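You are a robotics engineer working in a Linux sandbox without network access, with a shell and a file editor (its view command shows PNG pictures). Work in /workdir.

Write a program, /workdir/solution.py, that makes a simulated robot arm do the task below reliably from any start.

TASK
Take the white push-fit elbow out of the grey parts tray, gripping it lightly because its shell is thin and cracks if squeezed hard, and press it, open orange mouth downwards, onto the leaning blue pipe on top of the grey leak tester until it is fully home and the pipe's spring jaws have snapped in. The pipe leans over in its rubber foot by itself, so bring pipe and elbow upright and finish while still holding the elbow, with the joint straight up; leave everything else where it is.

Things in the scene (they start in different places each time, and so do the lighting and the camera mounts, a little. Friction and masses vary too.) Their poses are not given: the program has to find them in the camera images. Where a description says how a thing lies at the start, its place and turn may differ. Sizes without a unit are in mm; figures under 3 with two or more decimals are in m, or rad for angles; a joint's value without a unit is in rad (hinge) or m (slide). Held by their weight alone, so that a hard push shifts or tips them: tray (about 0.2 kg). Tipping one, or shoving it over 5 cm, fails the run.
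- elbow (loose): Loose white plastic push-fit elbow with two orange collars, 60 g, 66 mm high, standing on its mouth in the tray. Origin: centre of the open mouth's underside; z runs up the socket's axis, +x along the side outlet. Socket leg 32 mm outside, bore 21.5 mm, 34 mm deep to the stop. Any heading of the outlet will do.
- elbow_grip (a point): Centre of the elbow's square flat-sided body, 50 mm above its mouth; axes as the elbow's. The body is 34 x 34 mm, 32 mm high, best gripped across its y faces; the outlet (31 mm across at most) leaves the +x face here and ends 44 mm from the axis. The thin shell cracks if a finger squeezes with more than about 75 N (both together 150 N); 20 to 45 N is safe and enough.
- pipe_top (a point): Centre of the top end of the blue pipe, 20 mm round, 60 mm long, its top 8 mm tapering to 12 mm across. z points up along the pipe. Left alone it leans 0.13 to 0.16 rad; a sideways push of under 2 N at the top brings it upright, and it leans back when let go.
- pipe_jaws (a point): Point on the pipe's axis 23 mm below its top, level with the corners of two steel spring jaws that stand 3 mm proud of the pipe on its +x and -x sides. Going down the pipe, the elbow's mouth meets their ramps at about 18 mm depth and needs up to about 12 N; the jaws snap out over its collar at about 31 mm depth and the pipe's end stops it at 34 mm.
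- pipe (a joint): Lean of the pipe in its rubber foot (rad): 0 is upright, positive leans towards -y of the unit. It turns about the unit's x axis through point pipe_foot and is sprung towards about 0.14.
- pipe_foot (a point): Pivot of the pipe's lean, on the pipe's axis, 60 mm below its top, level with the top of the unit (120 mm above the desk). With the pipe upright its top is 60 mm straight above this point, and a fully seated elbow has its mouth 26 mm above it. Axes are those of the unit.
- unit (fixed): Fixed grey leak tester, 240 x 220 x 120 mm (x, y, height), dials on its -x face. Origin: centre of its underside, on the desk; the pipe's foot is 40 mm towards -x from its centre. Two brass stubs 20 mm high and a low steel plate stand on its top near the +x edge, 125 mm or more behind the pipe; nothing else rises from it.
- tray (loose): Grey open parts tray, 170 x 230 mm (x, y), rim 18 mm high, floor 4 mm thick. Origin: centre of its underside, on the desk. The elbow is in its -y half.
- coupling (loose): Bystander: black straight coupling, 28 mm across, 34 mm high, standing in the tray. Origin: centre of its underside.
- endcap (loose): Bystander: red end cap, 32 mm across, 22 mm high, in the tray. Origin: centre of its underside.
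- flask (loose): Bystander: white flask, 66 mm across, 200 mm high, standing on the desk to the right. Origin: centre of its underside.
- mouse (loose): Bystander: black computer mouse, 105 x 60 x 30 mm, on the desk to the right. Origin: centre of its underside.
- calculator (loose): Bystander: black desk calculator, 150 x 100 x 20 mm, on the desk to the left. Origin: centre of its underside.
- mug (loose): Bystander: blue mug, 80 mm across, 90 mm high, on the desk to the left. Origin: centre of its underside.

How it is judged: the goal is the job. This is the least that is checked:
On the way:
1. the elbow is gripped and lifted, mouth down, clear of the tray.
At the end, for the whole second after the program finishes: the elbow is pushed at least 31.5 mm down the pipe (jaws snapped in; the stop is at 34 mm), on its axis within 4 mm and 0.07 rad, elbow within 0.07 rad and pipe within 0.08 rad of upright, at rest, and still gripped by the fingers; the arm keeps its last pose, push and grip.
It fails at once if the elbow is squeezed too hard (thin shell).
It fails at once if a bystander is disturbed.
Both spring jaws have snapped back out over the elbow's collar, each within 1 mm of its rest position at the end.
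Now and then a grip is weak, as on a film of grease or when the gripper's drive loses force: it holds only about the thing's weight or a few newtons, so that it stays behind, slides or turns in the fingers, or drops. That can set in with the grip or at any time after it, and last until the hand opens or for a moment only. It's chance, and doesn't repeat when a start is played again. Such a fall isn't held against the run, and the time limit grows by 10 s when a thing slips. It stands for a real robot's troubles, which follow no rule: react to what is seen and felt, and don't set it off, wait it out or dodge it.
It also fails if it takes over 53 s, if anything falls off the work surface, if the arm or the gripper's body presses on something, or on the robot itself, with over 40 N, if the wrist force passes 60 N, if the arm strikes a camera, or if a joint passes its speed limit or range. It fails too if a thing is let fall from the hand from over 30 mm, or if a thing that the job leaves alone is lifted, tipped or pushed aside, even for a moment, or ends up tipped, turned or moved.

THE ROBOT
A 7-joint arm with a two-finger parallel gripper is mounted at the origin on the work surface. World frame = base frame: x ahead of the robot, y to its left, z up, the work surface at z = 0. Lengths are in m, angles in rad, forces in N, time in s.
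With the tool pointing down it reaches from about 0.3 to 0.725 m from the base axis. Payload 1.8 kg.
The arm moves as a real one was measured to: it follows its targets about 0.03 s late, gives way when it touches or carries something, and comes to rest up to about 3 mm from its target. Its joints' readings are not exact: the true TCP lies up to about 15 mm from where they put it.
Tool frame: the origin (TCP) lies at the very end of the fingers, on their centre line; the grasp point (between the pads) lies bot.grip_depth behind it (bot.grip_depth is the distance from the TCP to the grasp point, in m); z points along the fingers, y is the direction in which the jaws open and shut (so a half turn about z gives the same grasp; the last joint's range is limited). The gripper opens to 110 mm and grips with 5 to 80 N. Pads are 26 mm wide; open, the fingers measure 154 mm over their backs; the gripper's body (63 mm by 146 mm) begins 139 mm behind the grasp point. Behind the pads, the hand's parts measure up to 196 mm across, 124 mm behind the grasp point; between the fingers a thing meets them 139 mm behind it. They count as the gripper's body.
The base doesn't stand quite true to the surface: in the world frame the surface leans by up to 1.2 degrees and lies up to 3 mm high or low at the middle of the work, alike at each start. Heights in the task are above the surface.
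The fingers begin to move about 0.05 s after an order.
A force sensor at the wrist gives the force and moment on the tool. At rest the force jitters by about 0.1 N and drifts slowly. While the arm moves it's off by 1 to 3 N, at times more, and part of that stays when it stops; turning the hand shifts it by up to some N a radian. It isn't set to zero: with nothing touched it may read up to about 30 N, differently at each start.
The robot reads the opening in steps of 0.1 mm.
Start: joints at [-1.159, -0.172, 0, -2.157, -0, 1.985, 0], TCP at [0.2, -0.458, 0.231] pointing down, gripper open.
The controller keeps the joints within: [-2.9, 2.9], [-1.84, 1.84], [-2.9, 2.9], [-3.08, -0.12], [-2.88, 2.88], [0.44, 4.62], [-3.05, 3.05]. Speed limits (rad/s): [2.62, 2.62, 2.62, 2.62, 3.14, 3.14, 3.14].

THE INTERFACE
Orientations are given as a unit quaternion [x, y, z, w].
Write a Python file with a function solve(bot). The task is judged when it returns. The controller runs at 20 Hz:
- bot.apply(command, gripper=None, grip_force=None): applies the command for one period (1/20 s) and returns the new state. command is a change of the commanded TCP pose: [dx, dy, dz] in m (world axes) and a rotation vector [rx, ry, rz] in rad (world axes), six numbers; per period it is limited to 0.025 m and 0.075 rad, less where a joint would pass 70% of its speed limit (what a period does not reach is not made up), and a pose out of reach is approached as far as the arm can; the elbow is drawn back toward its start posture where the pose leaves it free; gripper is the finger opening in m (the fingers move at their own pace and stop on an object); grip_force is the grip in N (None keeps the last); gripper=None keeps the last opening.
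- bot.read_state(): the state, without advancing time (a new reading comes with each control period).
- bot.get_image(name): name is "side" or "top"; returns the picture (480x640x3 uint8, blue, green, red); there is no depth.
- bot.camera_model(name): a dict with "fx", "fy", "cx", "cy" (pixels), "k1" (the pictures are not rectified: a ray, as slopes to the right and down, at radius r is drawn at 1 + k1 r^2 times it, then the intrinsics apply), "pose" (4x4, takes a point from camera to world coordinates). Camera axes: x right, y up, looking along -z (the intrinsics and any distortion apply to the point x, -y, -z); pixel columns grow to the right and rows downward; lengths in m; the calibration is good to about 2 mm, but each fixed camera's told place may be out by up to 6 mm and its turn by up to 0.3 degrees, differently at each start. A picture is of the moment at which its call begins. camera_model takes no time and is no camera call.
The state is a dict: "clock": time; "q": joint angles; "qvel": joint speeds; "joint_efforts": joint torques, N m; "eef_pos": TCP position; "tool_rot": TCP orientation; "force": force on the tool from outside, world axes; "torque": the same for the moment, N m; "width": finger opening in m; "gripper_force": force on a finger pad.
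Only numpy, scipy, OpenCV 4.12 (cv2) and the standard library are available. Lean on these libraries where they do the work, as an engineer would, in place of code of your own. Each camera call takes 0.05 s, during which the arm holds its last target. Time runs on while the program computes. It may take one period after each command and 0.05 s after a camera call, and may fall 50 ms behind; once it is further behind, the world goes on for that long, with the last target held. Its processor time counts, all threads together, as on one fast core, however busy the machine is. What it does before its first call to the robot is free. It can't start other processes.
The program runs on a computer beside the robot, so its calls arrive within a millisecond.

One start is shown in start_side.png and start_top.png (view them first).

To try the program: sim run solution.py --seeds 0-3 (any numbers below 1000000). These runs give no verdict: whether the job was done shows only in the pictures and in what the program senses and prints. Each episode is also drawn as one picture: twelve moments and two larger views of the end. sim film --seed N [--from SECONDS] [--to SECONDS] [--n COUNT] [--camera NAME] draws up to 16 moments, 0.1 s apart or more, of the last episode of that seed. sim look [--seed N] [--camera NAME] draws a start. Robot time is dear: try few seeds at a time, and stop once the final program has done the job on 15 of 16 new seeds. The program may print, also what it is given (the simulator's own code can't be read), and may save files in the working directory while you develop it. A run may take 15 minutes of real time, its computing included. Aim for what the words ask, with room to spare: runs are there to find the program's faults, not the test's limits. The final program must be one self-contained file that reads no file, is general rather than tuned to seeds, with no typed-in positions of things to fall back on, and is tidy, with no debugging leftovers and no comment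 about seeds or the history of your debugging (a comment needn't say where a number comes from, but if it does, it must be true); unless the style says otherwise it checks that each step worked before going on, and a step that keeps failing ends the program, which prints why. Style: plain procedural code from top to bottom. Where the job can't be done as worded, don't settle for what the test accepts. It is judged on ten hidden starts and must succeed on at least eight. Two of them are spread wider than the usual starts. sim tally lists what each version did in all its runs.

View /workdir/start_side.png

View /workdir/start_top.png

```bash
cd /workdir; ls -la; sim --help; sim run --help; sim look --help; sim film --help; nproc; python3 -c "import cv2,scipy,matplotlib"
```

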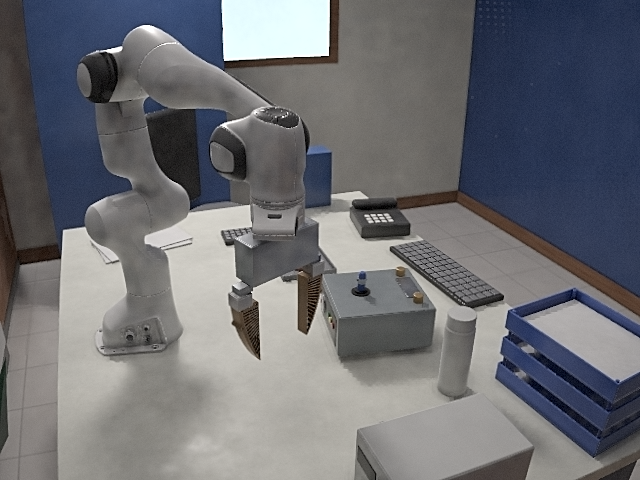

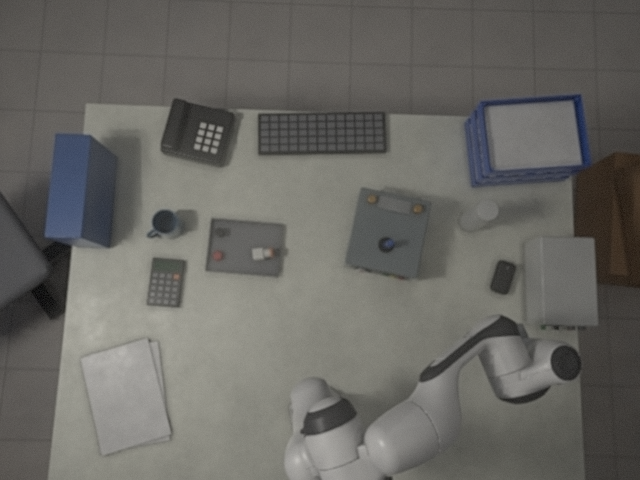

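```text
total 796
drwxr-xr-x  3 agent agent   4096 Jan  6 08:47 .
drwxr-xr-x 23 root  root    4096 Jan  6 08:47 ..
drwxr-xr-x  2 agent agent   4096 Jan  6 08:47 pics
-rw-r--r--  1 agent agent 428117 Jan  1  1970 start_side.png
-rw-r--r--  1 agent agent 372191 Jan  1  1970 start_top.png
usage: sim [-h] {run,look,film,tally} ...

positional arguments:
  {run,look,film,tally}

options:
  -h, --help            show this help message and exit
usage: sim run [-h] [--seeds SEEDS] [--film] program

positional arguments:
  program

options:
  -h, --help     show this help message and exit
  --seeds SEEDS
  --film
usage: sim look [-h] [--seed SEED] [--camera CAMERA]

options:
  -h, --help       show this help message and exit
  --seed SEED
  --camera CAMERA
usage: sim film [-h] [--seed SEED] [--from START] [--to STOP] [--n N]
                [--camera CAMERA]

options:
  -h, --help       show this help message and exit
  --seed SEED
  --from START
  --to STOP
  --n N
  --camera CAMERA
4
Traceback (most recent call last):
  File "<string>", line 1, in <module>
    import cv2,scipy,matplotlib
ModuleNotFoundError: No module named 'matplotlib'
```

```bash
cd /workdir; mkdir -p d; cat > p0.py <<'E'
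import numpy as np, cv2, pickle, time, os
def solve(bot):
    np.set_printoptions(precision=4,suppress=True)
    s=bot.read_state(); print(s, bot.grip_depth)
    cams={n:bot.camera_model(n) for n in ('side','top')}
    print(cams)
    ims={n:[bot.get_image(n) for _ in range(6)] for n in cams}
    for i in range(40): s=bot.apply([0.0,0.0,0.005,0,0,0])
    ims2={n:[bot.get_image(n) for _ in range(6)] for n in cams}
    k=len(os.listdir('d'))
    pickle.dump((cams,ims,ims2),open('d/s%d.pk'%k,'wb'))
E
sim run p0.py --seeds 0-1; ls d pics; sim look --seed 2; sim tally
```

```text
seed 0: ran (4.5 s)
  peaks (forces smoothed over 0.04 s; joint_speed as a share of its limit): {'wrist_N': 1.86, 'joint_speed': 0.14}
  printed:
    {'clock': 0.0, 'q': array([-1.159 , -0.172 ,  0.    , -2.1589, -0.0001,  1.9859,  0.    ]), 'qvel': array([-0.0008,  0.    , -0.0005,  0.0002,  0.0004,  0.0009,  0.0005]), 'joint_efforts': array([ -0.1251, -28.1272,  -0.2481,  25.8295,   0.7271,   2.7696,
             0.1054]), 'eef_pos': array([ 0.1999, -0.4577,  0.2303]), 'tool_rot': array([ 0.8367, -0.5476, -0.0005, -0.0003]), 'force': array([  7.1266,  13.88  , -23.2607]), 'torque': array([ 0.433 , -0.0246,  0.1162]), 'gripper_force': 0.0, 'width': 0.110448} 0.0189
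    {'side': {'fx': 578.6525900416409, 'fy': 578.6525900416409, 'cx': 321.2441062276828, 'cy': 246.60472643604876, 'k1': -0.17321051621627928, 'pose': array([[ 0.9159,  0.1606, -0.3679, -0.0851],
           [-0.4009,  0.4133, -0.8176, -1.2838],
           [ 0.0207,  0.8963,  0.4429,  0.8294],
           [ 0.    ,  0.    ,  0.    ,  1.    ]])}, 'top': {'fx': 553.6485728857925, 'fy': 553.6485728857925, 'cx': 321.8138701963373, 'cy': 237.973321124437, 'k1': 0.03493492164350188, 'pose': array([[-0.0074,  0.9865, -0.1635,  0.2297],
           [-0.9999, -0.0055,  0.0117,  0.0337],
           [ 0.0106,  0.1635,  0.9865,  1.742 ],
           [ 0.    ,  0.    ,  0.    ,  1.    ]])}}
seed 1: ran (4.56 s, 0.06 s of it while the program computed)
  peaks (forces smoothed over 0.04 s; joint_speed as a share of its limit): {'wrist_N': 1.84, 'joint_speed': 0.14}
  printed:
    {'clock': 0.0, 'q': array([-1.159 , -0.172 ,  0.    , -2.159 , -0.0001,  1.9859, -0.    ]), 'qvel': array([-0.0007,  0.0003,  0.0009,  0.0009,  0.0005,  0.0003,  0.0007]), 'joint_efforts': array([ -0.1239, -28.1181,  -0.2437,  25.8404,   0.7353,   2.7732,
             0.1053]), 'eef_pos': array([ 0.1999, -0.4577,  0.2303]), 'tool_rot': array([ 0.8367, -0.5476, -0.0005, -0.0003]), 'force': array([  2.1174, -13.102 ,  -5.9946]), 'torque': array([ 0.0318, -0.008 ,  0.0136]), 'gripper_force': 0.0, 'width': 0.110448} 0.0189
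    {'side': {'fx': 578.6525900416409, 'fy': 578.6525900416409, 'cx': 321.2441062276828, 'cy': 246.60472643604876, 'k1': -0.17321051621627928, 'pose': array([[ 0.9093,  0.198 , -0.3661, -0.0857],
           [-0.416 ,  0.407 , -0.8132, -1.2693],
           [-0.012 ,  0.8917,  0.4525,  0.8436],
           [ 0.    ,  0.    ,  0.    ,  1.    ]])}, 'top': {'fx': 553.6485728857925, 'fy': 553.6485728857925, 'cx': 321.8138701963373, 'cy': 237.973321124437, 'k1': 0.03493492164350188, 'pose': array([[-0.0199,  0.9854, -0.1692,  0.212 ],
           [-0.9998, -0.0189,  0.0078,  0.0445],
           [ 0.0045,  0.1694,  0.9855,  1.7628],
           [ 0.    ,  0.    ,  0.    ,  1.    ]])}}
seed 0 drawn, picture: /workdir/pics/film_2_0.png
seed 1 drawn, picture: /workdir/pics/film_2_1.png
2 run
d:
s0.pk
s1.pk

pics:
film_2_0.png
film_2_1.png
picture: /workdir/pics/look_1.png
version 1, p0.py: 2 runs, on seeds 0-1; peak wrist force 2 N, highest fall 0 mm, largest shift of a thing to be left alone 0 mm
The program as it stands hasn't run.
```

```bash
cd /workdir; cat > v.py <<'E'
import pickle,cv2,numpy as np
rows=[]
for k in (0,1):
    cams,a,b=pickle.load(open(f'd/s{k}.pk','rb'))
    t=np.mean(b['top'],0); s=np.mean(b['side'],0)
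    print(np.std(b['top'],0).mean(),np.std(b['side'],0).mean())
    z=lambda im,x,y,w,h,f:cv2.resize(im[y:y+h,x:x+w].astype(np.uint8),None,fx=f,fy=f,interpolation=cv2.INTER_CUBIC)
    cv2.imwrite(f'z{k}.png',np.vstack([z(t*1.4,180,170,280,130,5),z(s,200,210,280,160,5)]))
E
python3 v.py
```

View /workdir/z0.png

View /workdir/z1.png

View /workdir/pics/film_2_0.png

View /workdir/pics/look_1.png

```text
1.6554709134742962 2.2471738150392087
1.6774103375006912 2.22438547928205
```

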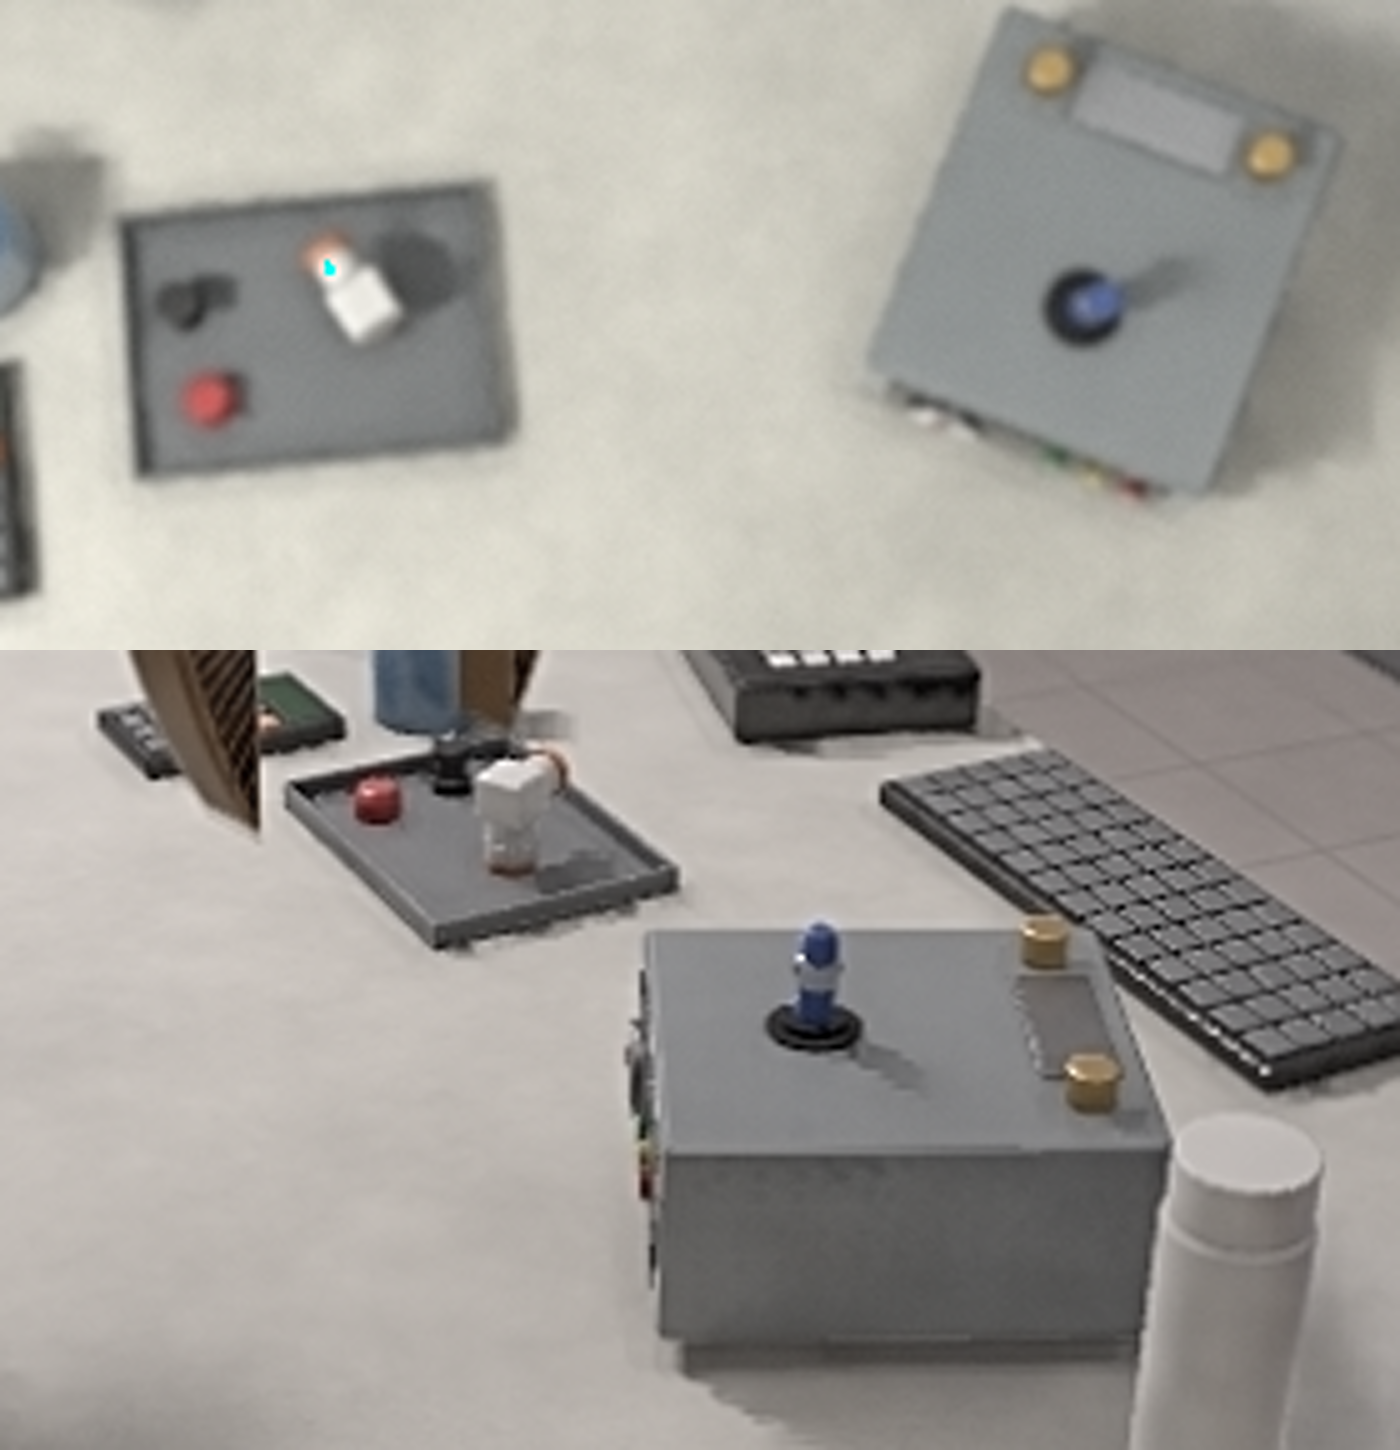

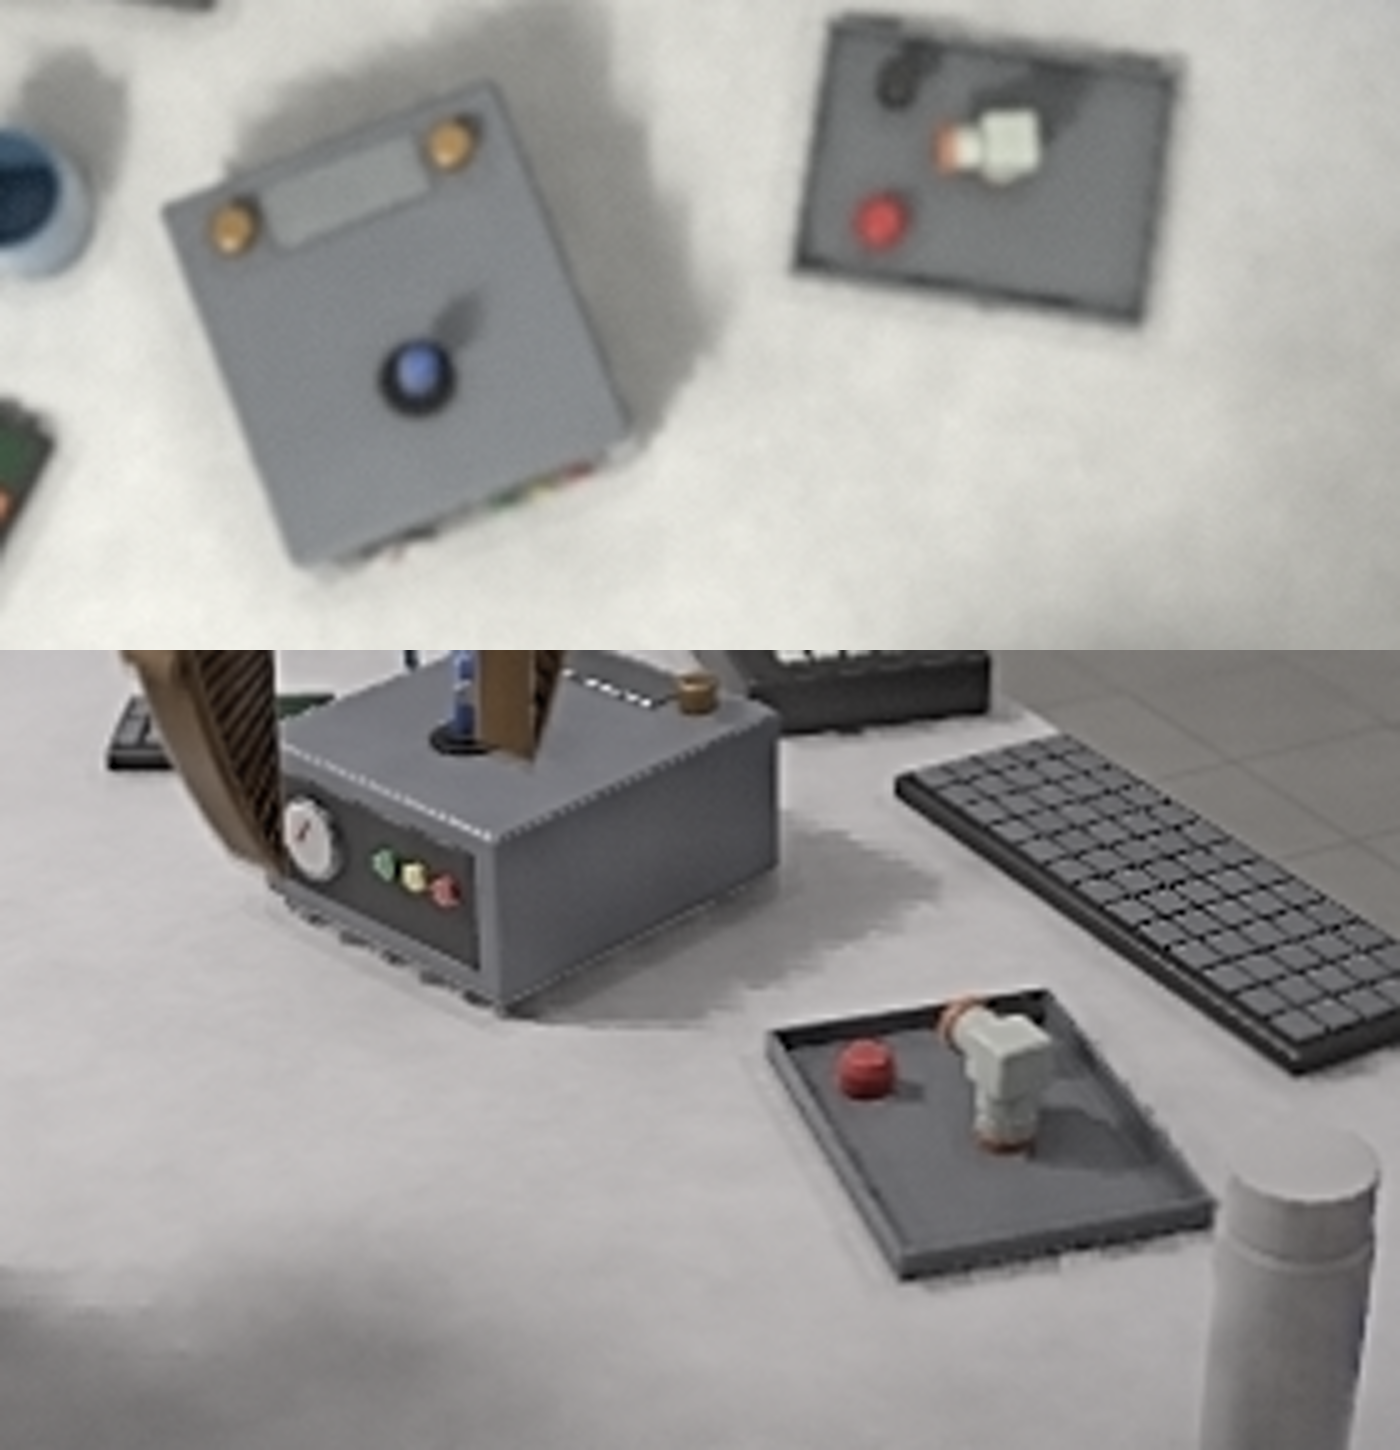

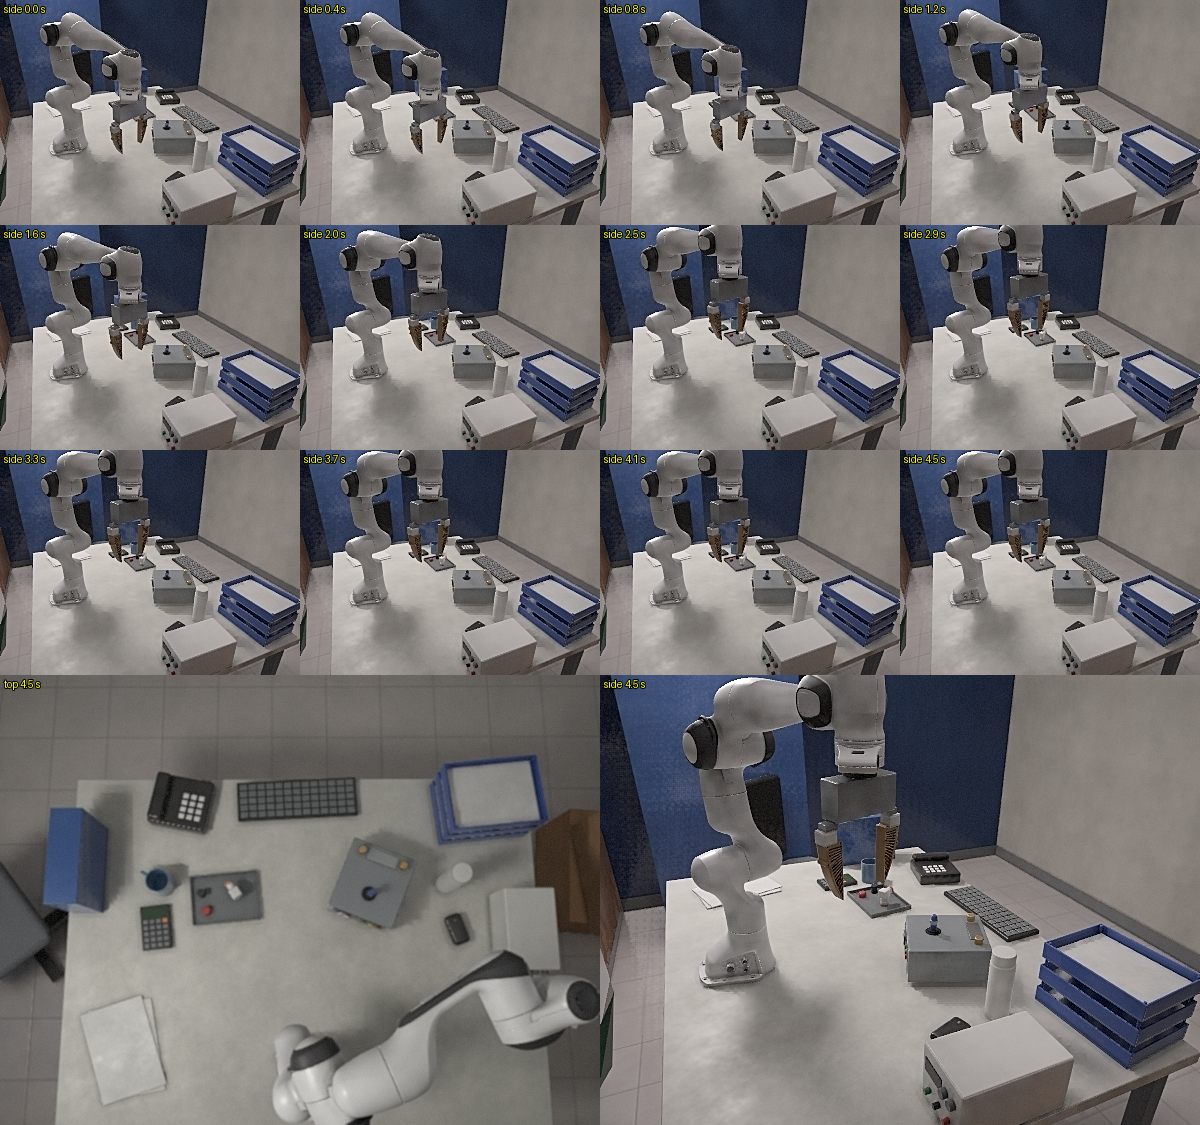

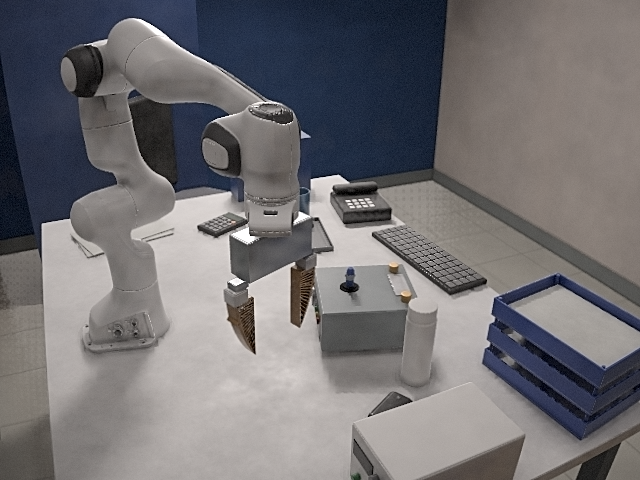

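```bash
cd /workdir; cat > lib.py <<'E'
import numpy as np, cv2, pickle, os
from scipy.spatial.transform import Rotation as Rot
np.set_printoptions(precision=4,suppress=True,linewidth=200)
def project(c,P):
    T=np.asarray(c['pose']); p=(np.asarray(P,float)-T[:3,3])@T[:3,:3]
    s=np.stack([p[...,0],-p[...,1]],-1)/-p[...,2:]
    s=s*(1+c['k1']*(s**2).sum(-1,keepdims=True))
    return s*[c['fx'],c['fy']]+[c['cx'],c['cy']]
def back(c,uv,z):
    T=np.asarray(c['pose']); d=(np.asarray(uv,float)-[c['cx'],c['cy']])/[c['fx'],c['fy']]; s=d
    for _ in range(8): s=d/(1+c['k1']*(s**2).sum(-1,keepdims=True))
    r=np.stack([s[...,0],-s[...,1],-np.ones(s.shape[:-1])],-1)@T[:3,:3].T
    return T[:3,3]+r*((z-T[2,3])/r[...,2:])
def down(yaw): return Rot.from_euler('z',yaw)*Rot.from_euler('x',np.pi)
def move(bot,p,R,v=0.3,w=1.0,g=None,settle=8):
    s=bot.read_state(); p0=s['eef_pos']; R0=Rot.from_quat(s['tool_rot'])
    d=np.array(p)-p0; r=(R*R0.inv()).as_rotvec()
    n=int(max(np.linalg.norm(d)/v,np.linalg.norm(r)/w,0.3)*1.5*20)
    u=np.diff((1-np.cos(np.linspace(0,np.pi,n+1)))/2)
    for k in u: s=bot.apply(np.r_[d*k,r*k],g)
    for _ in range(settle): s=bot.apply(np.zeros(6))
    return s
def grab(bot,n=2): return {c:np.mean([bot.get_image(c) for _ in range(n)],0).astype(np.float32) for c in ('side','top')}
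def crop(im,uv,r=50,f=4,g=1.0):
    im=cv2.copyMakeBorder(im,r,r,r,r,0); x,y=np.round(uv).astype(int)
    return cv2.resize(np.clip(im[y:y+2*r,x:x+2*r]*g,0,255).astype(np.uint8),None,fx=f,fy=f,interpolation=cv2.INTER_CUBIC)
E
cat lib.py > p1.py; cat >> p1.py <<'E'
def solve(bot):
    cams={n:bot.camera_model(n) for n in ('side','top')}
    log=[]
    def snap(tag):
        s=bot.read_state(); log.append((tag,s,grab(bot))); print(tag,s['clock'],s['eef_pos'],s['q'],s['width'])
    snap('start')
    move(bot,[0.2,-0.458,0.33],Rot.from_quat(bot.read_state()['tool_rot']),settle=0)
    move(bot,[0.33,-0.1,0.3],down(-0.5),g=0.0); snap('park')
    e=back(cams['top'],[252,230],0.06);print(e)
    for yaw,g in ((-0.4,0.0),(1.17,0.0),(1.17,0.07),(-0.4,0.07)):
        move(bot,[e[0],e[1],0.11],down(yaw),g=g,settle=12); snap('above')
    move(bot,[e[0],e[1],0.11],Rot.from_euler('x',-0.4)*down(1.57),g=0.0,settle=12); snap('tilt')
    move(bot,[e[0],e[1],0.11],Rot.from_euler('x',0.4)*down(1.57),g=0.0,settle=12); snap('tilt')
    move(bot,[0.36,0.2,0.11],down(0.4))
    s=move(bot,[0.36,0.2,0.025],down(0.4)); f0=s['force']
    for i in range(60):
        s=bot.apply([0,0,-0.001,0,0,0]); print(i,s['eef_pos'],s['force']-f0,s['torque'])
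        if s['force'][2]-f0[2]>10: break
    for i in range(5):
        s=bot.apply([0,0,0,0,0,0]); print(i,s['eef_pos'],s['force']-f0,s['torque'])
    snap('touch')
    move(bot,[0.36,0.2,0.3],down(0.4),settle=0)
    move(bot,[0.36,-0.2,0.35],down(-0.4),settle=0)
    for yaw,g in ((-0.3,0.0),(-0.3,0.07),(-1.87,0.07)):
        move(bot,[0.16,-0.62,0.42],down(yaw),g=g,settle=12); snap('near')
    pickle.dump((cams,log),open('d/p1.pk','wb'))
E
sim run p1.py --seeds 0
cat > v.py <<'E'
from lib import *
cams,log=pickle.load(open('d/p1.pk','rb'))
L=log[2:9]
for c,g in (('top',1.3),('side',1)):
    t=[crop(i[c],project(cams[c],s['eef_pos'])-[0,10],45,4,g) for _,s,i in L]; t.append(t[0]*0)
    globals()[c]=np.vstack([np.hstack(t[:4]),np.hstack(t[4:])])
cv2.imwrite('z0.png',np.vstack([top,side]))
cv2.imwrite('z1.png',np.hstack([crop(i['side'],project(cams['side'],s['eef_pos'])-[0,40],80,4) for _,s,i in log[9:]]))
E
python3 v.py
```

View /workdir/z0.png

View /workdir/z1.png

```text
seed 0: stopped at 35.20 s: the program stopped with an error, or used up its computing time (35.2 s)
  peaks (forces smoothed over 0.04 s; joint_speed as a share of its limit): {'wrist_N': 13.27, 'joint_speed': 0.53}
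  printed:
    Traceback (most recent call last):
      File "/workdir/p1.py", line 52, in solve
        pickle.dump((cams,log),open('d/p1.pk','wb'))
        ~~~~~~~~~~~^^^^^^^^^^^^^^^^^^^^^^^^^^^^^^^^^
    OSError: [Errno 27] File too large
    start 0.0 [ 0.1999 -0.4577  0.2303] [-1.159  -0.172   0.     -2.1589 -0.0001  1.9859  0.    ] 0.110448
    park 2.95 [ 0.3302 -0.1011  0.2913] [-0.5759 -0.6895  0.2116 -2.4293  0.1366  1.7396  0.0642] 0.000468
    [0.5345 0.2287 0.06  ]
    above 5.85 [0.535  0.2274 0.1088] [ 0.0649  0.2003  0.3514 -2.0428 -0.0898  2.2274  0.8664] 0.000468
    above 9.0 [0.5356 0.2286 0.11  ] [ 0.2245  0.1918  0.1862 -2.0403 -0.0457  2.2279 -0.7347] 0.000468
    above 10.25 [0.5351 0.2289 0.1103] [ 0.2827  0.1884  0.126  -2.0416 -0.0298  2.2279 -0.7452] 0.069966
    above 13.4 [0.5336 0.2287 0.1101] [ 0.4322  0.1828 -0.0283 -2.0485  0.0065  2.2315  0.7982] 0.069966
    tilt 17.15 [0.5355 0.229  0.1102] [ 0.5589  0.3914  0.0272 -1.7539 -0.3601  1.8934 -0.8226] 0.000468
    tilt 19.15 [0.534  0.2288 0.1095] [ 0.209   0.126   0.0228 -2.1929  0.5501  2.336  -1.7242] 0.000468
    0 [0.3592 0.1991 0.0247] [ 0.4211 -0.0028  0.5981] [ 0.2347 -0.1681 -0.0675]
    1 [0.3595 0.1992 0.0245] [ 0.4576 -0.0733  0.8298] [ 0.2451 -0.1875 -0.0675]
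    2 [0.3595 0.1993 0.024 ] [ 0.3057 -0.1339  0.6577] [ 0.2658 -0.1672 -0.0681]
    3 [0.3592 0.1994 0.023 ] [-0.1124  0.0695  0.9885] [ 0.2547 -0.1457 -0.0537]
    4 [0.359  0.1995 0.0217] [-0.075  -0.1377  0.7124] [ 0.2556 -0.1475 -0.0706]
    5 [0.359  0.1995 0.0204] [0.2093 0.0792 0.5318] [ 0.2567 -0.152  -0.0729]
    6 [0.3591 0.1994 0.0192] [0.2707 0.0164 0.4114] [ 0.2462 -0.1553 -0.0698]
    7 [0.3592 0.1994 0.0181] [0.3234 0.0738 0.3504] [ 0.2674 -0.166  -0.0824]
    8 [0.3592 0.1993 0.0172] [0.5406 0.1558 0.5165] [ 0.2555 -0.1694 -0.0703]
    9 [0.3593 0.1993 0.0164] [0.3084 0.1703 0.7357] [ 0.2591 -0.1535 -0.0749]
    10 [0.3592 0.1994 0.0155] [0.0916 0.1288 0.7648] [ 0.2542 -0.1615 -0.0715]
    11 [0.3592 0.1994 0.0145] [ 0.016  -0.2084  0.8105] [ 0.2548 -0.1565 -0.078 ]
    12 [0.3591 0.1994 0.0135] [-0.1119 -0.3275  1.0664] [ 0.2484 -0.145  -0.0615]
    13 [0.3591 0.1994 0.0124] [0.0696 0.0303 0.6772] [ 0.2482 -0.1441 -0.0658]
    14 [0.3591 0.1994 0.0114] [0.2634 0.008  0.5675] [ 0.25   -0.1498 -0.0635]
    15 [0.3592 0.1994 0.0104] [-0.1861  0.0914  0.5713] [ 0.2671 -0.1507 -0.0706]
    16 [0.3592 0.1994 0.0094] [ 0.1657 -0.0371  0.7407] [ 0.252  -0.1496 -0.061 ]
    17 [0.3592 0.1994 0.0084] [0.221  0.0347 0.8186] [ 0.2542 -0.1594 -0.0618]
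    18 [0.3592 0.1994 0.0074] [0.372  0.1026 0.6027] [ 0.2601 -0.1508 -0.0654]
    19 [0.3592 0.1994 0.0064] [ 0.2391 -0.0397  0.7356] [ 0.2545 -0.1497 -0.0671]
    20 [0.3592 0.1994 0.0054] [ 0.0366 -0.0297  0.7259] [ 0.25   -0.1465 -0.0689]
    21 [0.3592 0.1994 0.0044] [0.2192 0.2805 0.5201] [ 0.2648 -0.1513 -0.0698]
    22 [0.3592 0.1994 0.0034] [0.4691 0.0215 0.7263] [ 0.2622 -0.161  -0.0748]
    23 [0.3592 0.1994 0.0024] [ 0.4672 -0.1666  1.0293] [ 0.2447 -0.1444 -0.0603]
    24 [0.3594 0.1995 0.0018] [-2.2986 -1.4035  8.6674] [-0.0986  0.7243 -0.0601]
    25 [0.3594 0.1995 0.0018] [-2.5642 -1.5996  9.1711] [-0.2385  0.7831 -0.0651]
    26 [0.3593 0.1995 0.0017] [-2.5057 -1.1883  9.4235] [-0.1075  0.7319 -0.0675]
    27 [0.3593 0.1995 0.0016] [-2.3706 -1.3499 11.3591] [-0.1689  0.7888 -0.0755]
    0 [0.3593 0.1995 0.0015] [-3.0586 -1.5086 13.293 ] [-0.2341  1.0423 -0.0673]
    1 [0.3593 0.1995 0.0015] [-3.1286 -1.6651 13.3394] [-0.2782  1.0389 -0.0622]
    2 [0.3593 0.1995 0.0015] [-3.0477 -1.6294 13.2755] [-0.2497  1.062  -0.0674]
    3 [0.3593 0.1995 0.0015] [-3.2993 -1.7404 13.2519] [-0.2698  1.0607 -0.0631]
    4 [0.3593 0.1995 0.0015] [-3.1106 -1.6094 13.135 ] [-0.2618  1.069  -0.0709]
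    touch 24.05 [0.3593 0.1995 0.0015] [ 0.4111 -0.0331  0.0971 -2.6907  0.0063  2.6558  0.1028] 0.000468
    near 30.6 [ 0.1604 -0.6186  0.4206] [-1.0865  0.4344 -0.374  -0.8874  0.1585  1.2959 -1.0883] 0.000468
    near 31.85 [ 0.1601 -0.6201  0.4202] [-1.1737  0.4236 -0.2326 -0.8893  0.0982  1.3041 -1.0606] 0.069966
    near 35.0 [ 0.1602 -0.6193  0.4197] [-1.2261  0.4184 -0.1473 -0.8922  0.0625  1.3048  0.5253] 0.069966
seed 0 drawn, picture: /workdir/pics/film_3_0.png
1 run
Traceback (most recent call last):
  File "/workdir/v.py", line 2, in <module>
    cams,log=pickle.load(open('d/p1.pk','rb'))
             ~~~~~~~~~~~^^^^^^^^^^^^^^^^^^^^^^
_pickle.UnpicklingError: pickle data was truncated
```

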